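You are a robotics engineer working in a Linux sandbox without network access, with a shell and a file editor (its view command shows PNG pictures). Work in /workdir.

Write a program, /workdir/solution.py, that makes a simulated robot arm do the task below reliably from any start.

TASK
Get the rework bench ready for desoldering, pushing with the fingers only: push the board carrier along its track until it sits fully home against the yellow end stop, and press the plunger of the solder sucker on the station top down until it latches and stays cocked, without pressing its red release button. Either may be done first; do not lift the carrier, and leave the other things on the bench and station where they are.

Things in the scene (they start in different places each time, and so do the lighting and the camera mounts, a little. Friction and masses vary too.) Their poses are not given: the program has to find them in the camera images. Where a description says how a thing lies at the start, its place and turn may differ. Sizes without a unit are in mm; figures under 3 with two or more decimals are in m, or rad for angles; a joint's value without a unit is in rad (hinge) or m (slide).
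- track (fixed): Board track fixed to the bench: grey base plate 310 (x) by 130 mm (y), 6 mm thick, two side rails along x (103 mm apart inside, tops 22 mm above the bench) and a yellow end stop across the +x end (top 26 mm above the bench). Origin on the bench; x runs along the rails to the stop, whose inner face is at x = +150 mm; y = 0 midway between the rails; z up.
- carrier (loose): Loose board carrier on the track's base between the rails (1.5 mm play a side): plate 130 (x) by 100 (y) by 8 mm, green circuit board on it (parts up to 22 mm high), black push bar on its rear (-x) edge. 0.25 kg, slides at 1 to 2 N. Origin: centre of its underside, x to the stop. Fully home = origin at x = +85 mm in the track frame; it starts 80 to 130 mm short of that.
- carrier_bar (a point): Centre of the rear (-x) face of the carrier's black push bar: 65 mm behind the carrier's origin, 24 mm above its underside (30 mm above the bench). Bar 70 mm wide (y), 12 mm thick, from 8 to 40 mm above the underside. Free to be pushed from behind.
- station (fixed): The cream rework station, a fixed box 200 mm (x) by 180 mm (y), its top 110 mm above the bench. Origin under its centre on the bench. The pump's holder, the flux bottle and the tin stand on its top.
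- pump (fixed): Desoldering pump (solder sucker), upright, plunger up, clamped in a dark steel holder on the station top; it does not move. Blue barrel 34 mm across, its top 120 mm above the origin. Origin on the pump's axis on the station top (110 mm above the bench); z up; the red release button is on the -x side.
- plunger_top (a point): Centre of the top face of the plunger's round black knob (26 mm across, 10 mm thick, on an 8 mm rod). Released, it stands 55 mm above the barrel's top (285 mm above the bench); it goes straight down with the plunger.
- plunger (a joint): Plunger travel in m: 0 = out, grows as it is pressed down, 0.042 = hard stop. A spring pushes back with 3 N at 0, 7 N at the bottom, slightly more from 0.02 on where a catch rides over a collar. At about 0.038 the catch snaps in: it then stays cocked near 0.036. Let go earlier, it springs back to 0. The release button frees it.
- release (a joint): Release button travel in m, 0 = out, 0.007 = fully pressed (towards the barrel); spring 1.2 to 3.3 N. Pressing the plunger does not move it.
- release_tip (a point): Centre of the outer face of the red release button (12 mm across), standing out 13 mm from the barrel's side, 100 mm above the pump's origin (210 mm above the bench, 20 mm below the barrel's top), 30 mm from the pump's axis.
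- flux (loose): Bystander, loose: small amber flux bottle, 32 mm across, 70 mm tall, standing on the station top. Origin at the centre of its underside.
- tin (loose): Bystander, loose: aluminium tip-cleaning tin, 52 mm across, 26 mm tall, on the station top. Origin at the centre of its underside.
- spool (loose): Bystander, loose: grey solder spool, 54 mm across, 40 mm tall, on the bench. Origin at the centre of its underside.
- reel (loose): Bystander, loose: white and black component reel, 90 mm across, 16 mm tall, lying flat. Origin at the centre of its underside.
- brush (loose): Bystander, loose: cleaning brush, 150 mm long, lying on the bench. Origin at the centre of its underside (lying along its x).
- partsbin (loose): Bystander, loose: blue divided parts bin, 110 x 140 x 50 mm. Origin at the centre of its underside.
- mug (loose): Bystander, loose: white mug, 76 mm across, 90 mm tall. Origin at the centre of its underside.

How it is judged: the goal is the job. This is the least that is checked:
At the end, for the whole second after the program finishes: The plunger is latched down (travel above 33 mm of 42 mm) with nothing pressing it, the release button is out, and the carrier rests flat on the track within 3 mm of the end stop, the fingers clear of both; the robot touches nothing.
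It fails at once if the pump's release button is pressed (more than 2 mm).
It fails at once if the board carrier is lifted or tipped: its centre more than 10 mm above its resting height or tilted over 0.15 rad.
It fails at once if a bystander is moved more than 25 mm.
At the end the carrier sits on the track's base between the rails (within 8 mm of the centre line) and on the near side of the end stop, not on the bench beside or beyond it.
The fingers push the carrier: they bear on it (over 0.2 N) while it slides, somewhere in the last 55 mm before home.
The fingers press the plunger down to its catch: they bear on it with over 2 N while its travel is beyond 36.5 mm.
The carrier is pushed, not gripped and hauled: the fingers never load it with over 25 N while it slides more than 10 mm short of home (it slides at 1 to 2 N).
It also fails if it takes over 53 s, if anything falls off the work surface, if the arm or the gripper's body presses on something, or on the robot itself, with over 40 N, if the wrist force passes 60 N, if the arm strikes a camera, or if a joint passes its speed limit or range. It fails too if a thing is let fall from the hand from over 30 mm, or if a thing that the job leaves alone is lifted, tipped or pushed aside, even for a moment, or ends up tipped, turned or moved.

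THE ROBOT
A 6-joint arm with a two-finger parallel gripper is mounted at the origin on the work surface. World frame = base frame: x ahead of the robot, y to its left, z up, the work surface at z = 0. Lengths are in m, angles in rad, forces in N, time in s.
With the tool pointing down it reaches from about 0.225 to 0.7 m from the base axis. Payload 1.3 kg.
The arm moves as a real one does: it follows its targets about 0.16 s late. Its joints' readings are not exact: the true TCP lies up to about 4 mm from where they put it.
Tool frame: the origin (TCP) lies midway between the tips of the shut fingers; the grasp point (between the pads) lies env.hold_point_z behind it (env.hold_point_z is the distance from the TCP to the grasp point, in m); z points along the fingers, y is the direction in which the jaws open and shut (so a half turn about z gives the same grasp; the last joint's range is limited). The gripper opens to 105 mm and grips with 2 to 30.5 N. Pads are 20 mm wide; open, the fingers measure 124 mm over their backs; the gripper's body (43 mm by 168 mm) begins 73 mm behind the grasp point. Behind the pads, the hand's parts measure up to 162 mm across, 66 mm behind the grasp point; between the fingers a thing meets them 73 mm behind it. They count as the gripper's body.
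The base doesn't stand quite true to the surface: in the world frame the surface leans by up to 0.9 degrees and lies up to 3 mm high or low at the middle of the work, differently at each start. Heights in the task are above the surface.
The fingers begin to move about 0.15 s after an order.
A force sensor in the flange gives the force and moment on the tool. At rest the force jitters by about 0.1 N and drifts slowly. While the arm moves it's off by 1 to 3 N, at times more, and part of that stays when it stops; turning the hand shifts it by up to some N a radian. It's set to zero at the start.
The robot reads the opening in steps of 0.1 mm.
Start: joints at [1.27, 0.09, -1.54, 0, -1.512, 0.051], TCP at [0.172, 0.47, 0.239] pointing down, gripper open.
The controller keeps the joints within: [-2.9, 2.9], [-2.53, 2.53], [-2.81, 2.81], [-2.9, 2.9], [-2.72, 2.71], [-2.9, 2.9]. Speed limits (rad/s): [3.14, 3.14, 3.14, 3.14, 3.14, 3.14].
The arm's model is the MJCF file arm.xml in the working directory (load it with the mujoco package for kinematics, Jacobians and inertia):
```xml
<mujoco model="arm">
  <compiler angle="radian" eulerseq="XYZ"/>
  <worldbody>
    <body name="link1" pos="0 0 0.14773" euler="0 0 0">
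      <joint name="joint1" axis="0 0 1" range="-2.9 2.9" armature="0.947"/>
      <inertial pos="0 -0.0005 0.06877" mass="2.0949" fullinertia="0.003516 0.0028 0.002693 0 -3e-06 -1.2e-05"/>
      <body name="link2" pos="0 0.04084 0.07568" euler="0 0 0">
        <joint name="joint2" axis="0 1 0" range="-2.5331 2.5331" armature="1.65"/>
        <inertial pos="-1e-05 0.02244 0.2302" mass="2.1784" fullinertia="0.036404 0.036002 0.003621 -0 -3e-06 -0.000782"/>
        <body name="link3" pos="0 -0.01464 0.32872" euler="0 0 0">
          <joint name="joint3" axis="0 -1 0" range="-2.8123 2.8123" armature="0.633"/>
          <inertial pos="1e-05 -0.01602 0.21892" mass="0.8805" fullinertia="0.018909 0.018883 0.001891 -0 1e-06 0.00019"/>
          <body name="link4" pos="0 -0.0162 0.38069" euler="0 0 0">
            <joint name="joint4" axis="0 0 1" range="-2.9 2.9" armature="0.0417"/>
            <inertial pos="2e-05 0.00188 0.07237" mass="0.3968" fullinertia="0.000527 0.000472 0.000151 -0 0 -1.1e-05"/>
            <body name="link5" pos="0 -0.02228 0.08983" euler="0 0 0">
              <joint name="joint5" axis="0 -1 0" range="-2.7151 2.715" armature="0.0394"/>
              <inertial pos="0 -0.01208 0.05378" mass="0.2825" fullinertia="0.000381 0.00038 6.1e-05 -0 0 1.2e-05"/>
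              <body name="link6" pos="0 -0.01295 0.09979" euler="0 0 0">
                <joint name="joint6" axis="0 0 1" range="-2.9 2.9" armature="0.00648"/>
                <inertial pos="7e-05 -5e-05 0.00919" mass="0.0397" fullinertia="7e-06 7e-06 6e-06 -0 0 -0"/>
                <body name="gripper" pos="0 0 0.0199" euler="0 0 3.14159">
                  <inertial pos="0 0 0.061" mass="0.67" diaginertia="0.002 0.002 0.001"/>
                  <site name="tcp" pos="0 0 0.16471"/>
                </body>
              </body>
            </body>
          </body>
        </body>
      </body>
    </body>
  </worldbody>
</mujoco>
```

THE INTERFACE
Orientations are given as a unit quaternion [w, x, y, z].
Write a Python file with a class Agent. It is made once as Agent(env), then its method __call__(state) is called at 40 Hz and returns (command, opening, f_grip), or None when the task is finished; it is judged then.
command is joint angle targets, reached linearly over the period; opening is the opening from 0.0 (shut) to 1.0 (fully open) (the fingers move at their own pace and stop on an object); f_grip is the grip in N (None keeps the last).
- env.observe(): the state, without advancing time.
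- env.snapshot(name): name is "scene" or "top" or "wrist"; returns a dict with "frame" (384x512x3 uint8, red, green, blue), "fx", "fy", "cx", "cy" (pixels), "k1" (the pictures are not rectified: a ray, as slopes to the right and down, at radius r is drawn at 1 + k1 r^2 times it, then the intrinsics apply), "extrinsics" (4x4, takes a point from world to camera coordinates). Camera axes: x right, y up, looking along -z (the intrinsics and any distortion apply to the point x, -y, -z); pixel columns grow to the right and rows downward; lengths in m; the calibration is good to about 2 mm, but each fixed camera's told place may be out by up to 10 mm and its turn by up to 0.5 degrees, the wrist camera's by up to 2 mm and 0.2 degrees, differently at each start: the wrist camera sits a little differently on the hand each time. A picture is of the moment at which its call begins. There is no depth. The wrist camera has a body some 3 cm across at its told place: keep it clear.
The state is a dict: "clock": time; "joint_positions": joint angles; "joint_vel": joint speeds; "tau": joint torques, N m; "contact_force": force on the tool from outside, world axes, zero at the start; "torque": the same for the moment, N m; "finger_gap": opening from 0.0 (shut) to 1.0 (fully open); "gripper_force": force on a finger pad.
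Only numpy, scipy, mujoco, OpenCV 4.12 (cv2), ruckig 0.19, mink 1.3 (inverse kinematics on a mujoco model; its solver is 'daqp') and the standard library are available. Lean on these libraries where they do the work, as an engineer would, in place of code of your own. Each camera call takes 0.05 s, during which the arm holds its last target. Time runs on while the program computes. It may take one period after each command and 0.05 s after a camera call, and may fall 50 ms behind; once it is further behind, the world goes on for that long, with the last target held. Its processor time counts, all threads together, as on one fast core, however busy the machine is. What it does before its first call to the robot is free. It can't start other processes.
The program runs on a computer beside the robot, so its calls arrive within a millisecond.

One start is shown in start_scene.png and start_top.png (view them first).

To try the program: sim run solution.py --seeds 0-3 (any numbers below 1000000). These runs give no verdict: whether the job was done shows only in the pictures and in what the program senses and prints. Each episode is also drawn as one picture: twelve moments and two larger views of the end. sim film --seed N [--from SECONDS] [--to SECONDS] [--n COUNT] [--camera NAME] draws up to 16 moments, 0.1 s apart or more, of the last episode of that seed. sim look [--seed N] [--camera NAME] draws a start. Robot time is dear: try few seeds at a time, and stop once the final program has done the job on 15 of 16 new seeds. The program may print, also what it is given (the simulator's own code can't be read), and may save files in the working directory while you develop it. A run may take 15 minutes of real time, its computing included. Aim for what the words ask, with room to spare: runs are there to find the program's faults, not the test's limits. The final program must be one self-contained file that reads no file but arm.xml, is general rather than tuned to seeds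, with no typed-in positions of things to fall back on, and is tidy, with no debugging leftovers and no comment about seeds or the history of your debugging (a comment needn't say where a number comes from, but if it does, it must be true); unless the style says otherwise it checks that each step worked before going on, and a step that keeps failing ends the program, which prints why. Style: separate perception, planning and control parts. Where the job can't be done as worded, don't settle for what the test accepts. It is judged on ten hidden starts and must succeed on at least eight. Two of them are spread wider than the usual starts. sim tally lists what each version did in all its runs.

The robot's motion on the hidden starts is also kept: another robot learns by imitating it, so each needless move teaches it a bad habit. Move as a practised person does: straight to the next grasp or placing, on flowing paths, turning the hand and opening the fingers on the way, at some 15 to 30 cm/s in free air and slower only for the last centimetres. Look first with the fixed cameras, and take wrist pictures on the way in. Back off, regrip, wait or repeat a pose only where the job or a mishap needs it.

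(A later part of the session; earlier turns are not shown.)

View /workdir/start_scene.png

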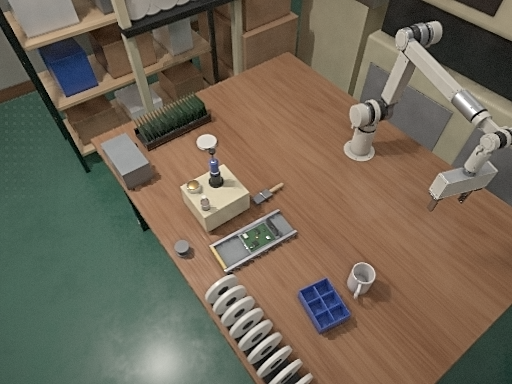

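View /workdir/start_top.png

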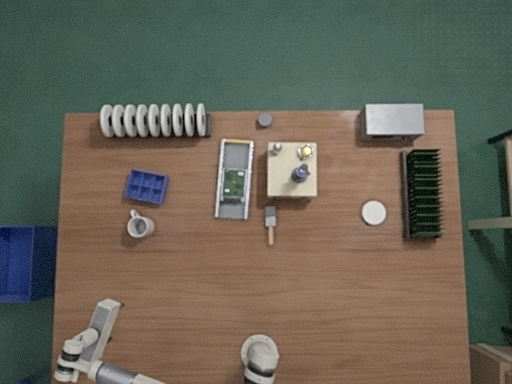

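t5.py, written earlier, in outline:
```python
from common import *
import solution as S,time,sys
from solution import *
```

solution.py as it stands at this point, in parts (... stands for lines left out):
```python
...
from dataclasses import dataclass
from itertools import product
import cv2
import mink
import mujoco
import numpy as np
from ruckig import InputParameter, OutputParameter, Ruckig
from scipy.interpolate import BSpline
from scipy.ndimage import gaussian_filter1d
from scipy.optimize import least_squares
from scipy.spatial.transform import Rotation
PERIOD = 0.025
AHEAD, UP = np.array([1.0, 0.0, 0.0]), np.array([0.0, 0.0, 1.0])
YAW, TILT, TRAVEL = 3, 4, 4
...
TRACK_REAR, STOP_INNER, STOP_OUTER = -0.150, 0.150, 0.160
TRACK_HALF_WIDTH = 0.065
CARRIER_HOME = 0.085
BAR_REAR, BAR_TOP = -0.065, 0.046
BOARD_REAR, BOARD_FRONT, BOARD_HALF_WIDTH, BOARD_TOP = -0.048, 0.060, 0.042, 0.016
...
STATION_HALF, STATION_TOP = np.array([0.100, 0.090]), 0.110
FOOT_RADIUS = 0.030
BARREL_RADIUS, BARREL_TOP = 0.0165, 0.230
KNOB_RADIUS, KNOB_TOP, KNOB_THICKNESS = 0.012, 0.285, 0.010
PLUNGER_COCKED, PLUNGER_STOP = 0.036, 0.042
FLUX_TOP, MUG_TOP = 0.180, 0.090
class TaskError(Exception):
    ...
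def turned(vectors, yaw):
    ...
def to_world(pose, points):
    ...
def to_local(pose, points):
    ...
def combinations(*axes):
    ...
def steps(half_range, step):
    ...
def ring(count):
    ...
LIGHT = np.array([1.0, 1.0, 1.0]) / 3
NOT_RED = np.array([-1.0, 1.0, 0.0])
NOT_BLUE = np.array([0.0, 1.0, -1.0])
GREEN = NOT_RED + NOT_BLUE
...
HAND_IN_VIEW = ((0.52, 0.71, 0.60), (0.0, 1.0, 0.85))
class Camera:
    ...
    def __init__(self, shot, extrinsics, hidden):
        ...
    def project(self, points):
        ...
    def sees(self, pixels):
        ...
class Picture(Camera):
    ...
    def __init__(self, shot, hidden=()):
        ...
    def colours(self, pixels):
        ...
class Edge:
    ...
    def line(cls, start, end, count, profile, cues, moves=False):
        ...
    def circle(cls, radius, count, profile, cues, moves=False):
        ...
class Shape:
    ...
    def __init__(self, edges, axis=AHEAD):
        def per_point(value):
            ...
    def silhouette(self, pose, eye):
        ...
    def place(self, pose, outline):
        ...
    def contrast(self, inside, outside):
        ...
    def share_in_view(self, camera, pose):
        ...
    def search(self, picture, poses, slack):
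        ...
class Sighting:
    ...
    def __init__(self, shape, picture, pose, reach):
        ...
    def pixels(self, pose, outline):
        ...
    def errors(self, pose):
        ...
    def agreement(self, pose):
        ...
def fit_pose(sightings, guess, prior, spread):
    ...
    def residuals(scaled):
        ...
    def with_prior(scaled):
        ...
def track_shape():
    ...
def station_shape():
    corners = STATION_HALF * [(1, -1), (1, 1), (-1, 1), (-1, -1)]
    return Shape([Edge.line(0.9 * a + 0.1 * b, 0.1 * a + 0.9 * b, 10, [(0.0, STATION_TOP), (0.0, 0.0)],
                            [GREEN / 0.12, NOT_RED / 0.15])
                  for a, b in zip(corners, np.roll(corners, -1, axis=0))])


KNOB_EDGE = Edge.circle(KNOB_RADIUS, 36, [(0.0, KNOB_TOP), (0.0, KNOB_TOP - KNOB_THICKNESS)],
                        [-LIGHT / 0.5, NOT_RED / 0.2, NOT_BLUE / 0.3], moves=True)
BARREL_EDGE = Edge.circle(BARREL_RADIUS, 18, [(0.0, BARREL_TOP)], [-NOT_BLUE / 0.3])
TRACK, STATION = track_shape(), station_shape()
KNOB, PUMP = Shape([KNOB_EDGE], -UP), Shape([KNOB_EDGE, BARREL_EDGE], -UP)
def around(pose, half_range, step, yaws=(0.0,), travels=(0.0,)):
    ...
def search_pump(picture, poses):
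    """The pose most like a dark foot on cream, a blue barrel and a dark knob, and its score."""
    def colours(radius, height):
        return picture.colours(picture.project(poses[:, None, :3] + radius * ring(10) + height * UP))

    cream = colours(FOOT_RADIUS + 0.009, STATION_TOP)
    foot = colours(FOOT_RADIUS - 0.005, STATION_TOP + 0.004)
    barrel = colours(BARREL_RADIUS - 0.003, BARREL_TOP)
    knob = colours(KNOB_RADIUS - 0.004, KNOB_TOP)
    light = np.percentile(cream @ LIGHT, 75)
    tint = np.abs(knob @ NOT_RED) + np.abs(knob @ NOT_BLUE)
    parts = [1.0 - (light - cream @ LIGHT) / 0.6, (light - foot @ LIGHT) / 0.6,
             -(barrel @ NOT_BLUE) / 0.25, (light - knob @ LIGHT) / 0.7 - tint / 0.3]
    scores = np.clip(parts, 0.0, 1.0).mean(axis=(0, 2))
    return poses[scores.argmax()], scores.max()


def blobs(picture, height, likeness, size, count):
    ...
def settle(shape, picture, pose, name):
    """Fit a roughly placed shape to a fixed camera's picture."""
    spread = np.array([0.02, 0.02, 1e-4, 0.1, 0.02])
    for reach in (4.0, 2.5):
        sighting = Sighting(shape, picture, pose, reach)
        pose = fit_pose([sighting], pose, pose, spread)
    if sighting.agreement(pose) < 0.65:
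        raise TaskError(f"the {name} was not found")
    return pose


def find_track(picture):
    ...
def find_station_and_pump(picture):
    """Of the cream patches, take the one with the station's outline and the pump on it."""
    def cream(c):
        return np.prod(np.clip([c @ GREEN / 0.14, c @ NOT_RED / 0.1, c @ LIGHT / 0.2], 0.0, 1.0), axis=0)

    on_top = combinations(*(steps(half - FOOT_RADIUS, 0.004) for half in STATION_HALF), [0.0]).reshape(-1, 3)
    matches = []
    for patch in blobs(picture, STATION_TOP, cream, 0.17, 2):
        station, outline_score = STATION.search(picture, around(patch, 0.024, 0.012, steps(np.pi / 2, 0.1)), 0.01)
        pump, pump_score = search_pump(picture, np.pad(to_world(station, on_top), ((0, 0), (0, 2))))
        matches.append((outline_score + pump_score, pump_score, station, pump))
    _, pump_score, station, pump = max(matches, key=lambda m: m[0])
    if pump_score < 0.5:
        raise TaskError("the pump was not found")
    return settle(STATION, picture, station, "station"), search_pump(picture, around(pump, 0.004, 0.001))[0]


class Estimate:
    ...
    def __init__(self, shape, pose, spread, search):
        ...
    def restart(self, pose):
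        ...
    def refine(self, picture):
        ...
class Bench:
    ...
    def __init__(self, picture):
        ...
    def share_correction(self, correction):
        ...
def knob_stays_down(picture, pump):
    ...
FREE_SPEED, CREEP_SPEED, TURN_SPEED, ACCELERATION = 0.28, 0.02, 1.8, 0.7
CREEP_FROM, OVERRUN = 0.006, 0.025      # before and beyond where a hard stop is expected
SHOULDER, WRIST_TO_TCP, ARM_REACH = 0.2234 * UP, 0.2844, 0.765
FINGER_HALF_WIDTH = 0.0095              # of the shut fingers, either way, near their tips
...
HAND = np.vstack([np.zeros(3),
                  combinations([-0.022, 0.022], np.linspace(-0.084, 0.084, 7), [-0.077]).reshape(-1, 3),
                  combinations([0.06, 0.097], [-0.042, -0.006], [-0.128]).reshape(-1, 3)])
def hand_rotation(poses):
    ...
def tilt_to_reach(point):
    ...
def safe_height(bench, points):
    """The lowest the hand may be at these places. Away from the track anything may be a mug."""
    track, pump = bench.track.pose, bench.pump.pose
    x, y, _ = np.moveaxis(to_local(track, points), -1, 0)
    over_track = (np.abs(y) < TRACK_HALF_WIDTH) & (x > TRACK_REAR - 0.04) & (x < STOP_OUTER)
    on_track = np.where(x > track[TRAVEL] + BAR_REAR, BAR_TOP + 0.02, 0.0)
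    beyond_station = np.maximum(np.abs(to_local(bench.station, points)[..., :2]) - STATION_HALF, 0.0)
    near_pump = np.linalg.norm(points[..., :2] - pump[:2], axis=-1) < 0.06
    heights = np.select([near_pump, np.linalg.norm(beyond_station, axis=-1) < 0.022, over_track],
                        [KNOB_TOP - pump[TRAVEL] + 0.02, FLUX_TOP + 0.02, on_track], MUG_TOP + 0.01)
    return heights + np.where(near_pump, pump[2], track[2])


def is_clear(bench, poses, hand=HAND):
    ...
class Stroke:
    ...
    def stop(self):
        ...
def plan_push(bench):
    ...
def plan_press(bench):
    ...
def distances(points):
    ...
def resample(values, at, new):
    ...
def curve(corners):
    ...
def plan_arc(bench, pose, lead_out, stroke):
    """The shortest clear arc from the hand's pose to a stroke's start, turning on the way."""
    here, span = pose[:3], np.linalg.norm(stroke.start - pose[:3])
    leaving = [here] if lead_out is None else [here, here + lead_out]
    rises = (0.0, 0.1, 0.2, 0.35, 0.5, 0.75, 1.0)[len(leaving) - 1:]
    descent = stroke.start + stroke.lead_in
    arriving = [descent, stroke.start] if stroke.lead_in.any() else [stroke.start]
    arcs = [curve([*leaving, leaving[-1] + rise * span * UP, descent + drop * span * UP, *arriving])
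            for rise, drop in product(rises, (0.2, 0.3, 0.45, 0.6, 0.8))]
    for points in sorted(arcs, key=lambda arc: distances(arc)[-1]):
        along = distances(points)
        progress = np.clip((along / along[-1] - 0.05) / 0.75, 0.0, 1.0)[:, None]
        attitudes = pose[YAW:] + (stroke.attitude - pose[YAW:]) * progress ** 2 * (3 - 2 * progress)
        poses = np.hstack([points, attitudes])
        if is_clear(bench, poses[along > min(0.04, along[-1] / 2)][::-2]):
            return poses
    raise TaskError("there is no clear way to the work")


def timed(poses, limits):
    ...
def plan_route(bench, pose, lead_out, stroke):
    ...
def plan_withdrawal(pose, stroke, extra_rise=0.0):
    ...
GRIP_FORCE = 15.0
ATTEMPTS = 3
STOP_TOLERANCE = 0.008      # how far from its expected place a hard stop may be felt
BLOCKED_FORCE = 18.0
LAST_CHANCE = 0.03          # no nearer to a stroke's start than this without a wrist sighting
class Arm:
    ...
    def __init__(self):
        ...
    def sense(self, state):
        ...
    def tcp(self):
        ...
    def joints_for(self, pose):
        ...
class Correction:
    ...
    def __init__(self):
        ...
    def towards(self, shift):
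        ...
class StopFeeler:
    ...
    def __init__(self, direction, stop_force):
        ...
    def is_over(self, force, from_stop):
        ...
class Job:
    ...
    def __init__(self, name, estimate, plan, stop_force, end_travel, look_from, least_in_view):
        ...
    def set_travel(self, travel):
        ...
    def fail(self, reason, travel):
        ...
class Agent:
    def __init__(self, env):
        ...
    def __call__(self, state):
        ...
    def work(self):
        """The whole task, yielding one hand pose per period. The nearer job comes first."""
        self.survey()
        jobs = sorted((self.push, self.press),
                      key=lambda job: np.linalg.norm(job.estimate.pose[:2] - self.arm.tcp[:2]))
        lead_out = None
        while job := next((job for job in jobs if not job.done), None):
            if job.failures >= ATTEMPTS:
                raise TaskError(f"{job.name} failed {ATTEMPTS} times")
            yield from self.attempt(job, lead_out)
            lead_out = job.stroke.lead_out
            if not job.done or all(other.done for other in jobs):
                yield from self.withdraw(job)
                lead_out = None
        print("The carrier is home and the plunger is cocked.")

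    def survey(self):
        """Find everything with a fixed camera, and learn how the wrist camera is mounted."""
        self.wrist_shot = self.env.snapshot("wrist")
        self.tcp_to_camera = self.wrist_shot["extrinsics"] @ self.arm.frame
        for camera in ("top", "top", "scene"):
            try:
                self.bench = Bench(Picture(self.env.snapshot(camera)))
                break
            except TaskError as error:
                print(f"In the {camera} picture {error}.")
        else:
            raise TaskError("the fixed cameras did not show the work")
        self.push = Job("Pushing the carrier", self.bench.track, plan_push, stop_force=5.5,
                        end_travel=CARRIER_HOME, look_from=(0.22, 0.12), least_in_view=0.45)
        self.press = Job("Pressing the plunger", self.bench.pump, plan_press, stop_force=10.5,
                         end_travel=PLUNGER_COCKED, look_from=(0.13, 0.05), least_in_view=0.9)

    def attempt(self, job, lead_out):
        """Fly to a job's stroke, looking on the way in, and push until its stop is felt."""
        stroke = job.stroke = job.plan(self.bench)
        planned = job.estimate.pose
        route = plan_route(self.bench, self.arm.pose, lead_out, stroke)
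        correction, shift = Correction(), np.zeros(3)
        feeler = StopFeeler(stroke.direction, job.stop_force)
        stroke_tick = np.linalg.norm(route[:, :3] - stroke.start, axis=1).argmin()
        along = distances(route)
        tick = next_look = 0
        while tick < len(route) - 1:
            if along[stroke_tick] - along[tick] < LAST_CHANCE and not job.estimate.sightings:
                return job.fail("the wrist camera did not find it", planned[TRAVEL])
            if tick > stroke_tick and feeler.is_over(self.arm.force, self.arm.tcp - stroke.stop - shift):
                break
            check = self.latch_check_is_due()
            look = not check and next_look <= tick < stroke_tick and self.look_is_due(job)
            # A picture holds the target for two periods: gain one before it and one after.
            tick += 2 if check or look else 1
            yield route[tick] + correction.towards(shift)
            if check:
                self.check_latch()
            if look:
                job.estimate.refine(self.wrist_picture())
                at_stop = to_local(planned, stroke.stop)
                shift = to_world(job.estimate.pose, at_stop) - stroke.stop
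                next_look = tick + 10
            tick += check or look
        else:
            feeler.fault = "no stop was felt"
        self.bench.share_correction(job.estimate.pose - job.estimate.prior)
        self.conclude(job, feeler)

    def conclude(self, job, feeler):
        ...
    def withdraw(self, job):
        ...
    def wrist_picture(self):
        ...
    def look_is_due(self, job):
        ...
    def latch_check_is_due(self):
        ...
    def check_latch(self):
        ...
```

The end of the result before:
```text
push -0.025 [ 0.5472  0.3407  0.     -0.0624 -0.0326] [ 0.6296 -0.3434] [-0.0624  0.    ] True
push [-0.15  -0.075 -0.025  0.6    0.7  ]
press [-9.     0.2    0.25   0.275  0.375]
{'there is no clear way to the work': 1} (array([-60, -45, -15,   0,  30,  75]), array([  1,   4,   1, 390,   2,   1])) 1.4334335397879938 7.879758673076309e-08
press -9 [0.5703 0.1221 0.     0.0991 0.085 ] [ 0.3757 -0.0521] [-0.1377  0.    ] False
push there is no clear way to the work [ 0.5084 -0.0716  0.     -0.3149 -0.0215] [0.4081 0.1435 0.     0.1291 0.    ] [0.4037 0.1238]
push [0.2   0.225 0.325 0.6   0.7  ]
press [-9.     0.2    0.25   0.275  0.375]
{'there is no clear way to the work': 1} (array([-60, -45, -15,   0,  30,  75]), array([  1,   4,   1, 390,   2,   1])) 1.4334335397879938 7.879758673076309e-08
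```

```bash
cd /workdir; python - <<'E'
s=open('solution.py').read()
s=s.replace("""    arcs = [curve([*leaving, leaving[-1] + rise * span * UP, descent + drop * span * UP, *arriving])
            for rise, drop in product(rises, (0.2, 0.3, 0.45, 0.6, 0.8))]
""","""    drops = np.minimum((0.13, 0.19, 0.26, 0.35, 0.5), 1.3 * span)
    arcs = [curve([*leaving, leaving[-1] + rise * span * UP, descent + drop * UP, *arriving])
            for rise, drop in product(rises, drops)]
""")
s=s.replace("least_in_view=0.45","least_in_view=0.33").replace("look_from=(0.13, 0.05)","look_from=(0.15, 0.055)")
s=s.replace("next_look = tick + 10","next_look = tick + (10 if job.estimate.sightings else 4)")
open('solution.py','w').write(s)
E
sed -i 's/.036,.13,.9/.036,.15,.9/' mc.py; python mc.py .33 | tail; python t8.py >/dev/null
```

View /workdir/pics/o.png

```text
press 0.0 [0.5703 0.1221 0.     0.0991 0.085 ] [ 0.3757 -0.0521] [-0.1377  0.    ] False
push [0.225 0.275 0.475 0.6   0.675]
press [0.    0.35  0.35  0.4   0.475]
{} (array([-60, -45, -15,   0,  30,  75]), array([  1,   5,   1, 390,   2,   1])) 1.4354233127053728 8.448275409387984e-08
```

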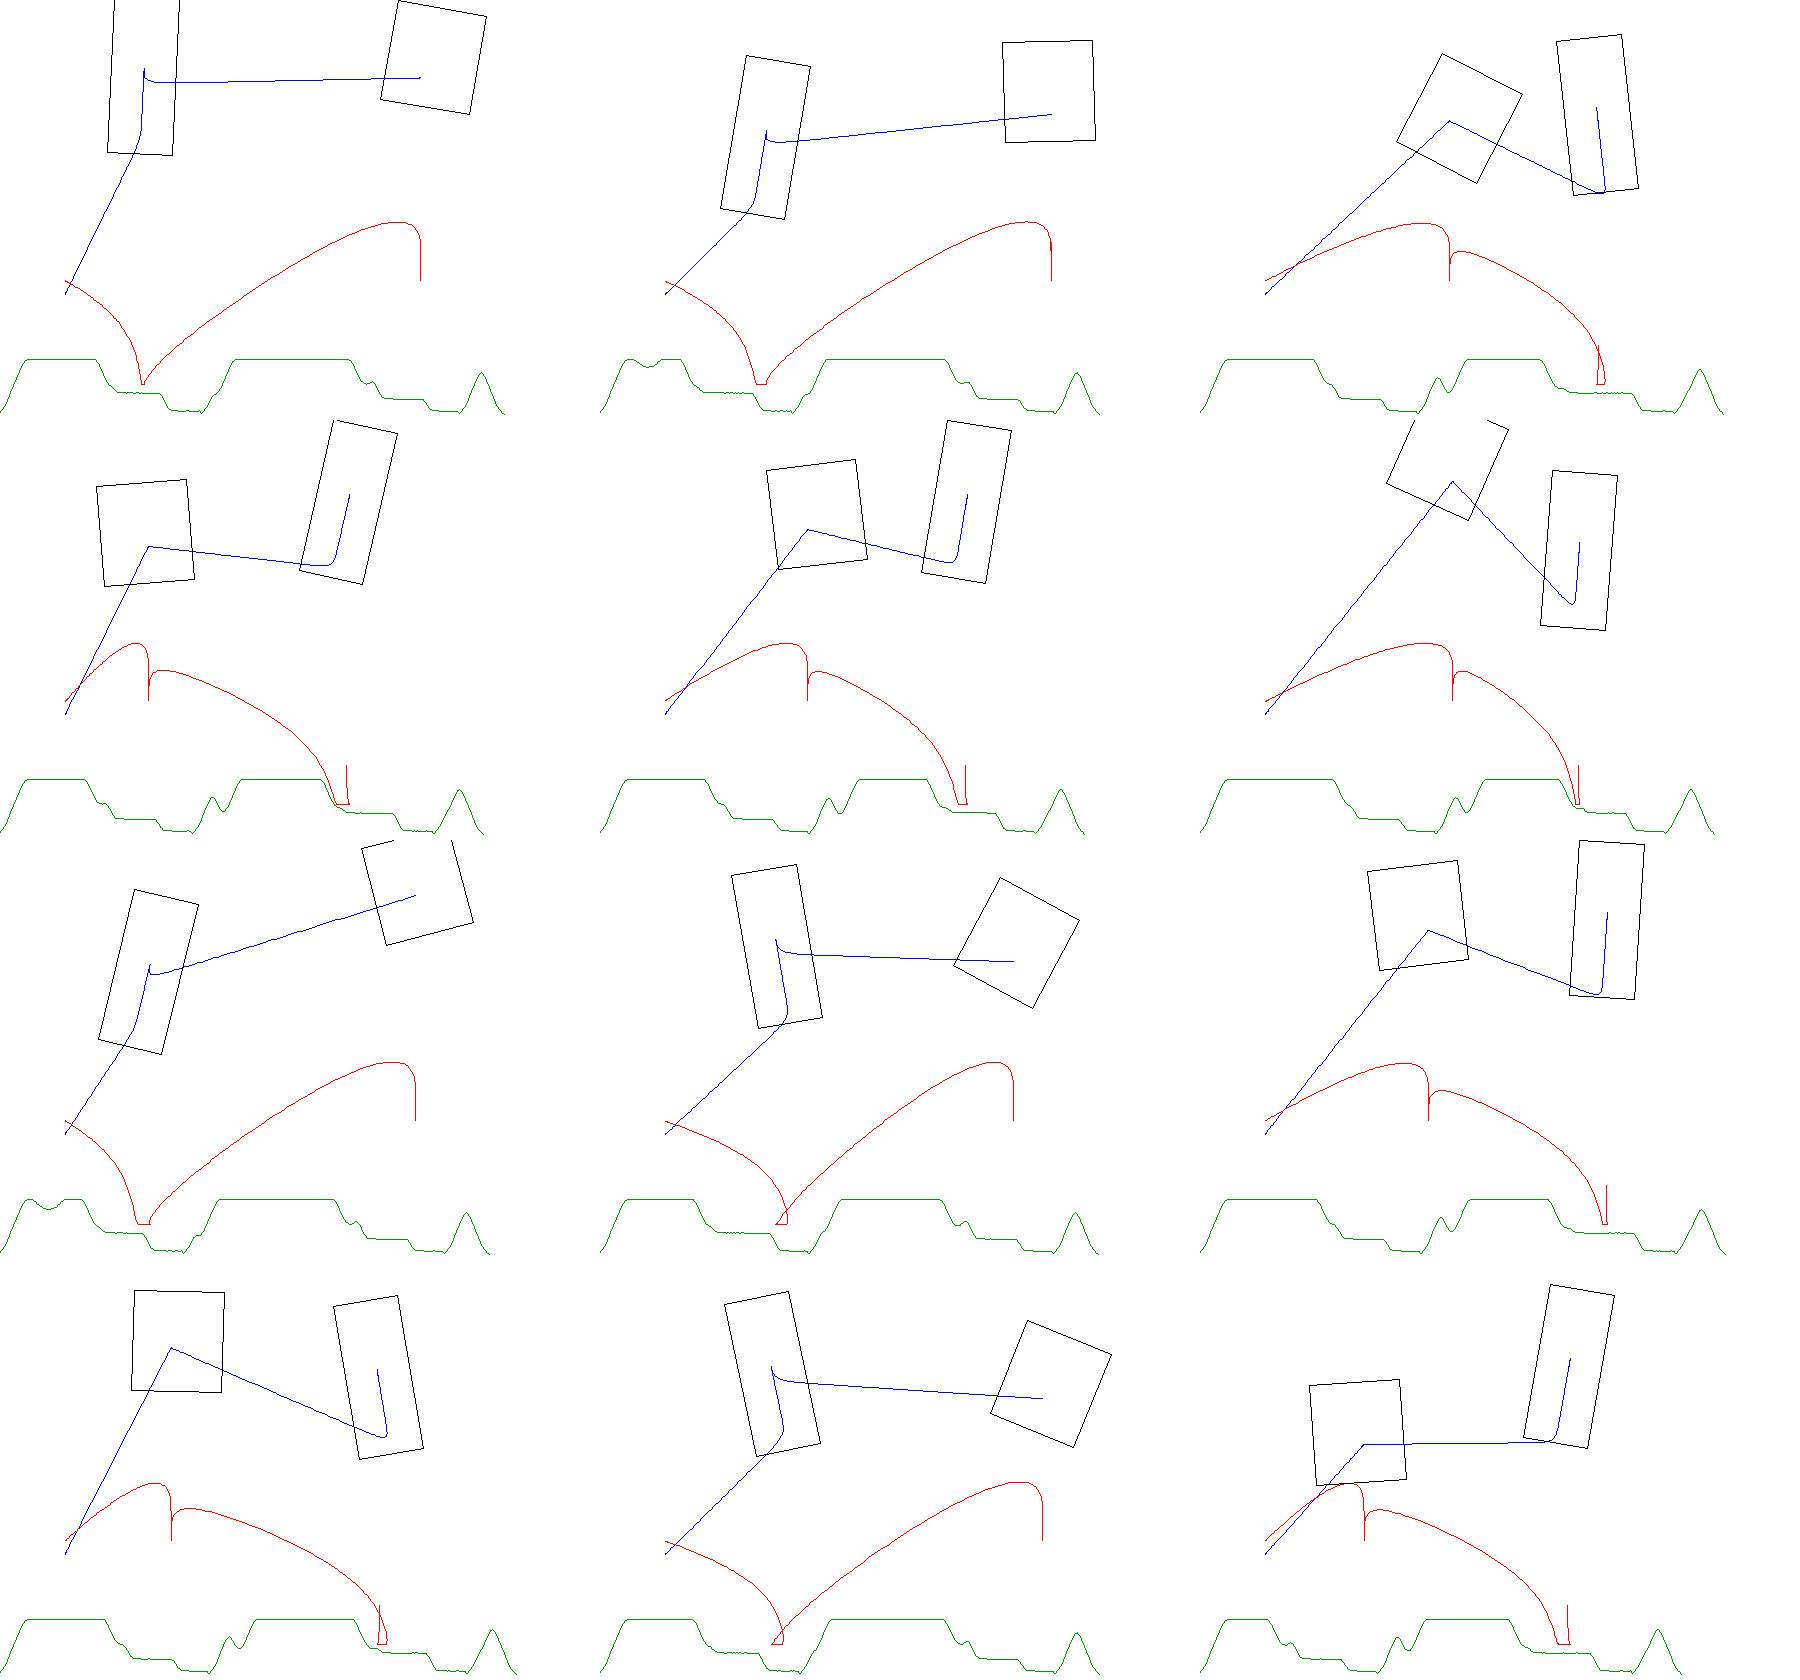

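```bash
cd /workdir; python - <<'E'
s=open('solution.py').read()
s=s.replace("0.35, 0.5), 1.3 * span)","0.35, 0.5), span)").replace("MUG_TOP + 0.01)","MUG_TOP + 0.015)")
old=s[s.index("        lead_out = None\n        while job"):s.index('        print("The carrier is home')]
new='''        touching = None
        while job := next((job for job in jobs if not job.done), None):
            try:
                if job.failures >= ATTEMPTS:
                    raise TaskError(f"{job.name.lower()} failed {ATTEMPTS} times")
                yield from self.attempt(job, touching and touching.stroke.lead_out)
            except TaskError:
                if touching:
                    yield from self.withdraw(touching)
                raise
            touching = job
            if not job.done or all(other.done for other in jobs):
                yield from self.withdraw(job)
                touching = None
'''
s=s.replace(old,new)
open('solution.py','w').write(s)
E
cat solution.py > sv.py; cat >> sv.py <<'E'

import pickle
class Agent:
    def __init__(s,env):
        shot=env.snapshot('top');p=Picture(shot);pickle.dump(shot,open('data/top_%d.pkl'%shot['frame'].astype(int).sum(),'wb'))
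        try:
            b=Bench(p);a=plan_push(b);c=plan_press(b)
            P=to_local(b.station,to_world(b.track.pose,combinations(np.linspace(-.15,.16,30),[-.065,.065],[0]).reshape(-1,3)))
            print(np.round(b.track.pose[[0,1,3,4]],3),np.round(b.pump.pose[:2],3),'agree',[round(float(Sighting(x,p,q,2.5).agreement(q)),2) for x,q in((TRACK,b.track.pose),(STATION,b.station))],'pump %.2f'%search_pump(p,around(b.pump.pose,.06,.004))[1],'turn %.2f tilt %.2f gap %.3f'%(a.attitude[0]-b.track.pose[3],c.attitude[1],np.linalg.norm(np.maximum(abs(P[:,:2])-STATION_HALF,0),axis=1).min()))
        except TaskError as e: print(e)
    def __call__(s,st): return None
E
sim run sv.py --seeds 100-123 | grep -v -e peaks -e printed | paste - - | cut -c1-200
```

```text
seed 100: ran (1.43 s, 0.08 s of it while the program computed)	    [ 0.628 -0.201  0.206 -0.014] [0.497 0.282] agree [0.96, 0.7] pump 0.64 turn 0.00 tilt 0.00 gap 0.259
seed 101: ran (1.43 s, 0.08 s of it while the program computed)	    [ 0.631  0.301 -0.063 -0.043] [ 0.601 -0.276] agree [0.96, 0.72] pump 0.70 turn 0.00 tilt 0.04 gap 0.447
seed 102: ran (1.43 s, 0.08 s of it while the program computed)	    [ 0.559 -0.187  0.041 -0.016] [0.633 0.166] agree [0.88, 0.97] pump 0.64 turn 0.00 tilt 0.02 gap 0.220
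seed 103: ran (1.43 s, 0.08 s of it while the program computed)	    [0.441 0.274 0.087 0.004] [ 0.501 -0.093] agree [0.9, 0.97] pump 0.73 turn 0.00 tilt 0.00 gap 0.211
seed 104: ran (1.42 s, 0.07 s of it while the program computed)	    [ 0.572 -0.128 -0.036 -0.002] [0.599 0.091] agree [0.94, 1.0] pump 0.80 turn 0.00 tilt 0.00 gap 0.073
seed 105: ran (1.42 s, 0.07 s of it while the program computed)	    [ 0.607 -0.132  0.017 -0.031] [0.65  0.246] agree [0.95, 0.8] pump 0.62 turn 0.00 tilt 0.16 gap 0.207
seed 106: ran (1.42 s, 0.07 s of it while the program computed)	    [ 0.647  0.107 -0.157 -0.036] [ 0.542 -0.201] agree [0.93, 0.97] pump 0.73 turn 0.00 tilt 0.00 gap 0.165
seed 107: ran (1.41 s, 0.06 s of it while the program computed)	    [ 0.563 -0.303  0.243 -0.037] [0.494 0.252] agree [0.94, 0.85] pump 0.73 turn 0.00 tilt 0.00 gap 0.415
seed 108: ran (1.42 s, 0.07 s of it while the program computed)	    [ 0.676 -0.251  0.196 -0.038] [0.471 0.181] agree [0.94, 0.97] pump 0.74 turn 0.00 tilt 0.00 gap 0.255
seed 109: ran (1.42 s, 0.07 s of it while the program computed)	    [ 0.633  0.285  0.005 -0.034] [ 0.455 -0.164] agree [0.94, 1.0] pump 0.73 turn 0.00 tilt 0.00 gap 0.315
seed 110: ran (1.43 s, 0.08 s of it while the program computed)	    [ 0.624  0.311  0.107 -0.013] [ 0.575 -0.276] agree [0.94, 0.88] pump 0.66 turn 0.00 tilt 0.00 gap 0.410
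seed 111: ran (1.41 s, 0.06 s of it while the program computed)	    [ 0.589 -0.347  0.229 -0.023] [0.558 0.214] agree [0.88, 0.97] pump 0.77 turn 0.00 tilt 0.00 gap 0.399
seed 112: ran (1.42 s, 0.07 s of it while the program computed)	    [ 0.587 -0.201 -0.117 -0.004] [0.484 0.257] agree [0.94, 0.78] pump 0.75 turn 0.00 tilt 0.00 gap 0.298
seed 113: ran (1.42 s, 0.07 s of it while the program computed)	    [ 0.568 -0.102 -0.164 -0.036] [0.546 0.199] agree [0.92, 0.95] pump 0.71 turn 0.00 tilt 0.00 gap 0.141
seed 114: ran (1.42 s, 0.07 s of it while the program computed)	    [ 0.567  0.128  0.002 -0.035] [ 0.476 -0.329] agree [0.93, 1.0] pump 0.77 turn 0.00 tilt 0.00 gap 0.281
seed 115: ran (1.41 s, 0.06 s of it while the program computed)	    [ 0.635  0.27  -0.047 -0.038] [ 0.412 -0.307] agree [0.94, 0.95] pump 0.75 turn 0.00 tilt 0.00 gap 0.421
seed 116: ran (1.42 s, 0.07 s of it while the program computed)	    [ 0.65  -0.115  0.02   0.002] [0.471 0.319] agree [0.94, 0.75] pump 0.61 turn 0.00 tilt 0.00 gap 0.296
seed 117: ran (1.42 s, 0.07 s of it while the program computed)	    [ 0.57  -0.2   -0.058 -0.   ] [0.455 0.119] agree [0.95, 1.0] pump 0.79 turn 0.00 tilt 0.00 gap 0.121
seed 118: ran (1.41 s, 0.06 s of it while the program computed)	    [ 0.501  0.348  0.212 -0.023] [ 0.484 -0.267] agree [0.88, 1.0] pump 0.74 turn 0.00 tilt 0.00 gap 0.395
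seed 119: ran (1.4 s, 0.05 s of it while the program computed)	    [ 0.602 -0.302 -0.239 -0.01 ] [0.491 0.106] agree [0.93, 0.97] pump 0.74 turn 0.00 tilt 0.00 gap 0.243
seed 120: ran (1.42 s, 0.07 s of it while the program computed)	    [ 0.617 -0.229 -0.061 -0.034] [0.541 0.101] agree [0.94, 1.0] pump 0.77 turn 0.00 tilt 0.00 gap 0.194
seed 121: ran (1.44 s, 0.09 s of it while the program computed)	    [ 0.522 -0.247 -0.062 -0.022] [0.433 0.124] agree [0.94, 1.0] pump 0.72 turn 0.00 tilt 0.00 gap 0.176
seed 122: ran (1.42 s, 0.07 s of it while the program computed)	    [ 0.495 -0.153 -0.211 -0.037] [0.498 0.169] agree [0.9, 0.97] pump 0.68 turn 0.00 tilt 0.00 gap 0.159
seed 123: ran (1.41 s, 0.06 s of it while the program computed)	    [ 0.572  0.265 -0.107 -0.033] [ 0.502 -0.106] agree [0.93, 1.0] pump 0.74 turn 0.00 tilt 0.00 gap 0.214
24 run
```

```bash
cd /workdir; cat > t10.py <<'E'
from t5 import *
out=[]
tops=[pickle.load(open(f,'rb')) for f in sorted(glob.glob('data/top_*'))]+[d['top'] for d in D]
for sh in tops:
    p=Picture(sh);b=Bench(p);s=Sighting(STATION,p,b.station,2.5);a=s.agreement(b.station)
    im=cv2.resize(sh['frame'][...,::-1],None,fx=4,fy=4,interpolation=cv2.INTER_CUBIC);draw(im,p,STATION,b.station,4);draw(im,p,KNOB,b.pump.pose,4)
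    u,v=(p.project(b.station[:3]+.1*UP)*4).astype(int)
    ps=search_pump(p,around(b.pump.pose,.004,.002))[1]
    far=around(b.pump.pose,.07,.004);far=far[np.linalg.norm(far[:,:2]-b.pump.pose[:2],axis=1)>.025]
    out.append((a,ps,search_pump(p,far)[1],im[v-200:v+200,u-200:u+200]))
out.sort(key=lambda o:o[0]);print(np.round([o[:3] for o in out],2).T)
cv2.imwrite('pics/o.png',np.vstack([np.hstack([o[3] for o in out[i:i+4]]) for i in(0,4)]))
E
python t10.py
```

View /workdir/pics/o.png

```text
[[0.7  0.72 0.75 0.78 0.8  0.85 0.85 0.88 0.92 0.95 0.95 0.95 0.95 0.95 0.95 0.98 0.98 0.98 0.98 0.98 0.98 0.98 0.98 0.98 0.98 1.   1.   1.   1.   1.   1.
  1.   1.   1.   1.   1.  ]
 [0.64 0.7  0.6  0.75 0.62 0.73 0.66 0.65 0.74 0.75 0.71 0.73 0.76 0.73 0.74 0.73 0.68 0.64 0.74 0.77 0.74 0.73 0.72 0.68 0.73 0.73 0.8  0.77 0.79 0.74 0.77
  0.72 0.72 0.78 0.74 0.7 ]
 [0.55 0.42 0.44 0.47 0.48 0.46 0.44 0.51 0.47 0.47 0.49 0.41 0.47 0.54 0.48 0.46 0.48 0.42 0.52 0.46 0.48 0.46 0.47 0.41 0.47 0.46 0.47 0.45 0.49 0.5  0.47
  0.5  0.5  0.46 0.48 0.47]]
```

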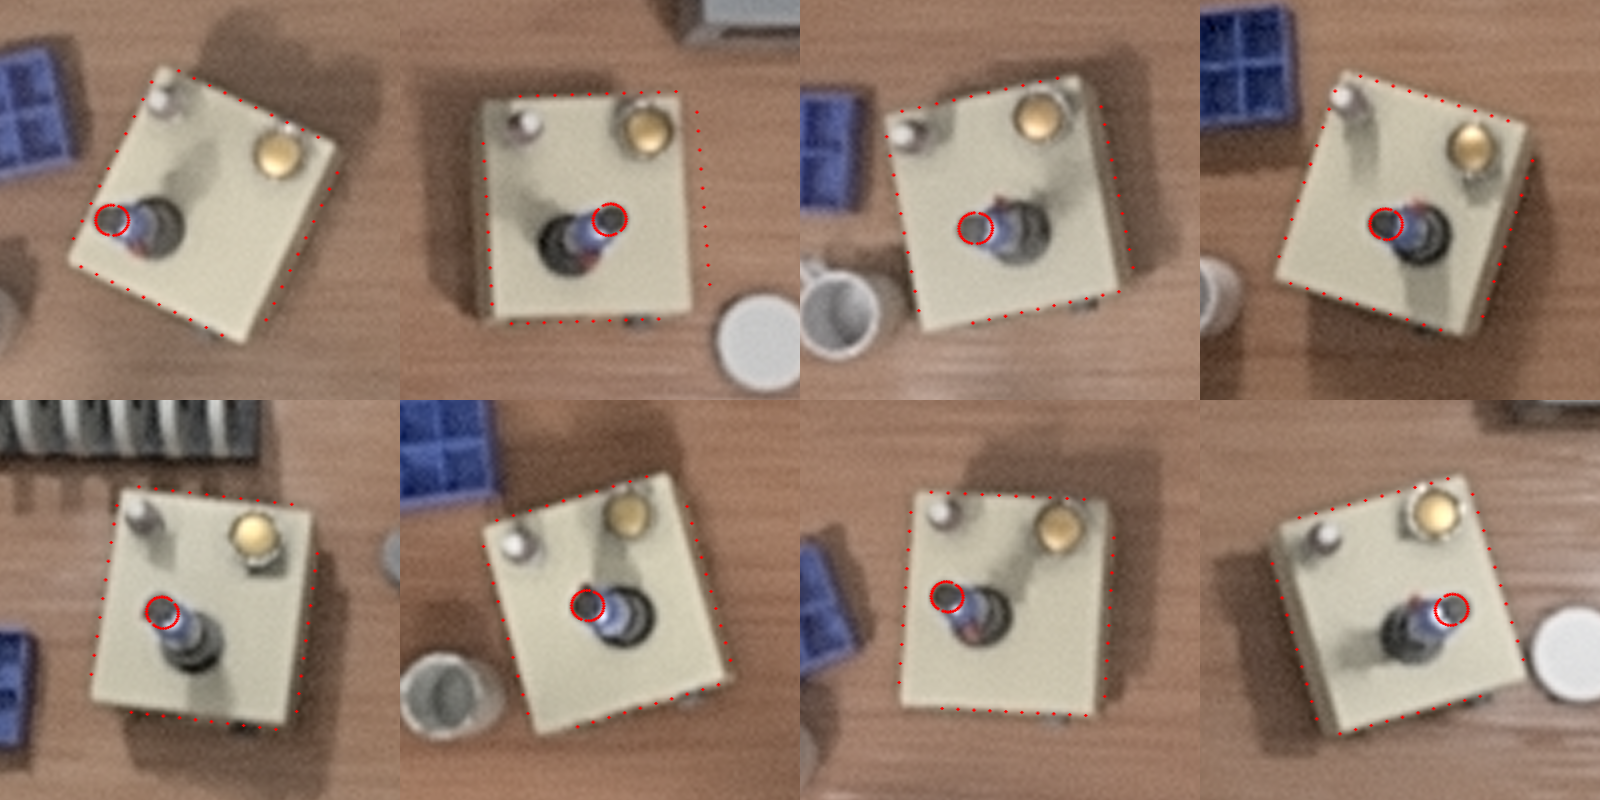

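```bash
cd /workdir; python - <<'E'
s=open('solution.py').read()
s=s.replace("""[(0.0, STATION_TOP), (0.0, 0.0)],
                            [GREEN / 0.12, NOT_RED / 0.15])""","""[(0.0, STATION_TOP)],
                            [(GREEN + NOT_RED) / 0.5 + LIGHT / 0.8])""")
s=s.replace("scores = np.clip(parts, 0.0, 1.0).mean(axis=(0, 2))","scores = np.clip(parts, 0.0, 1.0).mean(axis=2).prod(axis=0) ** (1 / len(parts))")
s=s.replace("pump_score < 0.5","pump_score < 0.35").replace("agreement(pose) < 0.65","agreement(pose) < 0.6")
open('solution.py','w').write(s)
E
python t10.py; python t5.py | tail -26 | cut -c1-150; python t10.py >/dev/null
```

View /workdir/pics/o.png

```text
[[0.72 0.75 0.75 0.75 0.8  0.82 0.95 0.95 0.98 0.98 0.98 0.98 1.   1.   1.   1.   1.   1.   1.   1.   1.   1.   1.   1.   1.   1.   1.   1.   1.   1.   1.
  1.   1.   1.   1.   1.  ]
 [0.7  0.76 0.77 0.67 0.72 0.71 0.74 0.68 0.68 0.74 0.58 0.72 0.7  0.57 0.62 0.72 0.78 0.63 0.6  0.72 0.77 0.71 0.75 0.72 0.72 0.71 0.67 0.7  0.7  0.59 0.74
  0.7  0.64 0.72 0.7  0.62]
 [0.36 0.39 0.35 0.38 0.44 0.34 0.37 0.43 0.36 0.41 0.38 0.45 0.41 0.34 0.36 0.41 0.43 0.43 0.38 0.5  0.47 0.48 0.45 0.42 0.45 0.47 0.44 0.44 0.42 0.37 0.42
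  0.39 0.36 0.44 0.41 0.36]]
[ 0.6205  0.3008 -0.     -0.0444 -0.0295] [ 0.6749 -0.199  -0.     -0.1901  0.    ] [ 0.6227 -0.2449] 0.16 [np.float64(0.81), np.float64(0.72)] 0.53
the station was not found
[ 0.5086 -0.1957  0.      0.1189 -0.0398] [ 0.5031  0.0767  0.     -0.4789  0.    ] [0.4991 0.1043] 0.15 [np.float64(0.94), np.float64(0.9)] 0.53
[ 0.5864 -0.0771 -0.     -0.215  -0.0089] [ 0.5233  0.3146 -0.      0.0618  0.    ] [0.5001 0.3182] 0.15 [np.float64(0.99), np.float64(0.9)] 0.58
the pump was not found
[ 0.509  -0.1537  0.     -0.0679  0.0076] [ 0.6963  0.1073 -0.     -0.4197  0.    ] [0.6509 0.1028] 0.15 [np.float64(0.94), np.float64(0.95)] 0.53
[ 0.4921  0.2935  0.     -0.2207 -0.0209] [ 0.6619 -0.1885 -0.      0.2765  0.    ] [ 0.6586 -0.2313] 0.15 [np.float64(0.82), np.float64(0.68)] 0.49
the pump was not found
[ 0.6069 -0.2143 -0.     -0.063  -0.0313] [ 0.6162  0.1636 -0.      0.1185  0.    ] [0.5933 0.1497] 0.15 [np.float64(0.75), np.float64(0.95)] 0.42
[ 0.5271 -0.1484 -0.      0.175  -0.0035] [ 0.6     0.2483 -0.     -0.0216  0.    ] [0.589 0.27 ] 0.15 [np.float64(0.98), np.float64(0.95)] 0.49
the pump was not found
[ 0.5553 -0.1423 -0.     -0.1685 -0.0284] [ 0.4255  0.278  -0.      0.0647  0.    ] [0.4177 0.2828] 0.16 [np.float64(0.92), np.float64(0.95)] 0.48
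track [1] [ 0.6136  0.2983  0.0056 -0.0481  0.0023] 1 [np.float64(0.97)] view 0.39 t 0.022
track [2] [ 0.6141  0.2986  0.0046 -0.0493 -0.0042] 1 [np.float64(0.95)] view 0.49 t 0.021
track [3] [ 0.6148  0.2987  0.0043 -0.0511 -0.0039] 1 [np.float64(1.0)] view 0.62 t 0.021
track [5] [ 0.6146  0.2986  0.004  -0.0509 -0.0036] 1 [np.float64(1.0)] view 0.49 t 0.022
track [7] [ 0.615   0.2985  0.0045 -0.0509 -0.0042] 1 [np.float64(1.0)] view 0.45 t 0.023
track [2, 5] [ 0.6142  0.2986  0.0041 -0.0503 -0.0036] 2 [np.float64(0.98), np.float64(1.0)] view 0.57 t 0.019
track [3, 6] [ 0.6148  0.2987  0.0043 -0.0508 -0.0041] 2 [np.float64(1.0), np.float64(1.0)] view 0.43 t 0.015
pump [16] [ 0.6122 -0.259   0.0021 -0.     -0.    ] 1 [np.float64(0.69)] view 0.98 t 0.020
pump [17] [ 0.6128 -0.2586  0.002   0.     -0.    ] 1 [np.float64(0.89)] view 1.00 t 0.016
pump [18] [ 0.6135 -0.2578  0.0028  0.     -0.    ] 1 [np.float64(0.89)] view 1.00 t 0.015
pump [20] [ 0.6132 -0.2578  0.0019  0.      0.    ] 1 [np.float64(0.91)] view 0.74 t 0.015
pump [17, 18] [ 0.6135 -0.2578  0.0035 -0.     -0.    ] 2 [np.float64(0.91), np.float64(0.89)] view 1.00 t 0.017
pump [17, 20] [ 0.6135 -0.2578  0.0034 -0.     -0.    ] 2 [np.float64(0.91), np.float64(0.91)] view 1.00 t 0.016
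[(17, np.False_), (18, np.False_), (19, np.False_), (20, np.False_), (21, np.True_), (22, np.True_), (23, np.True_), (24, np.True_)]
```

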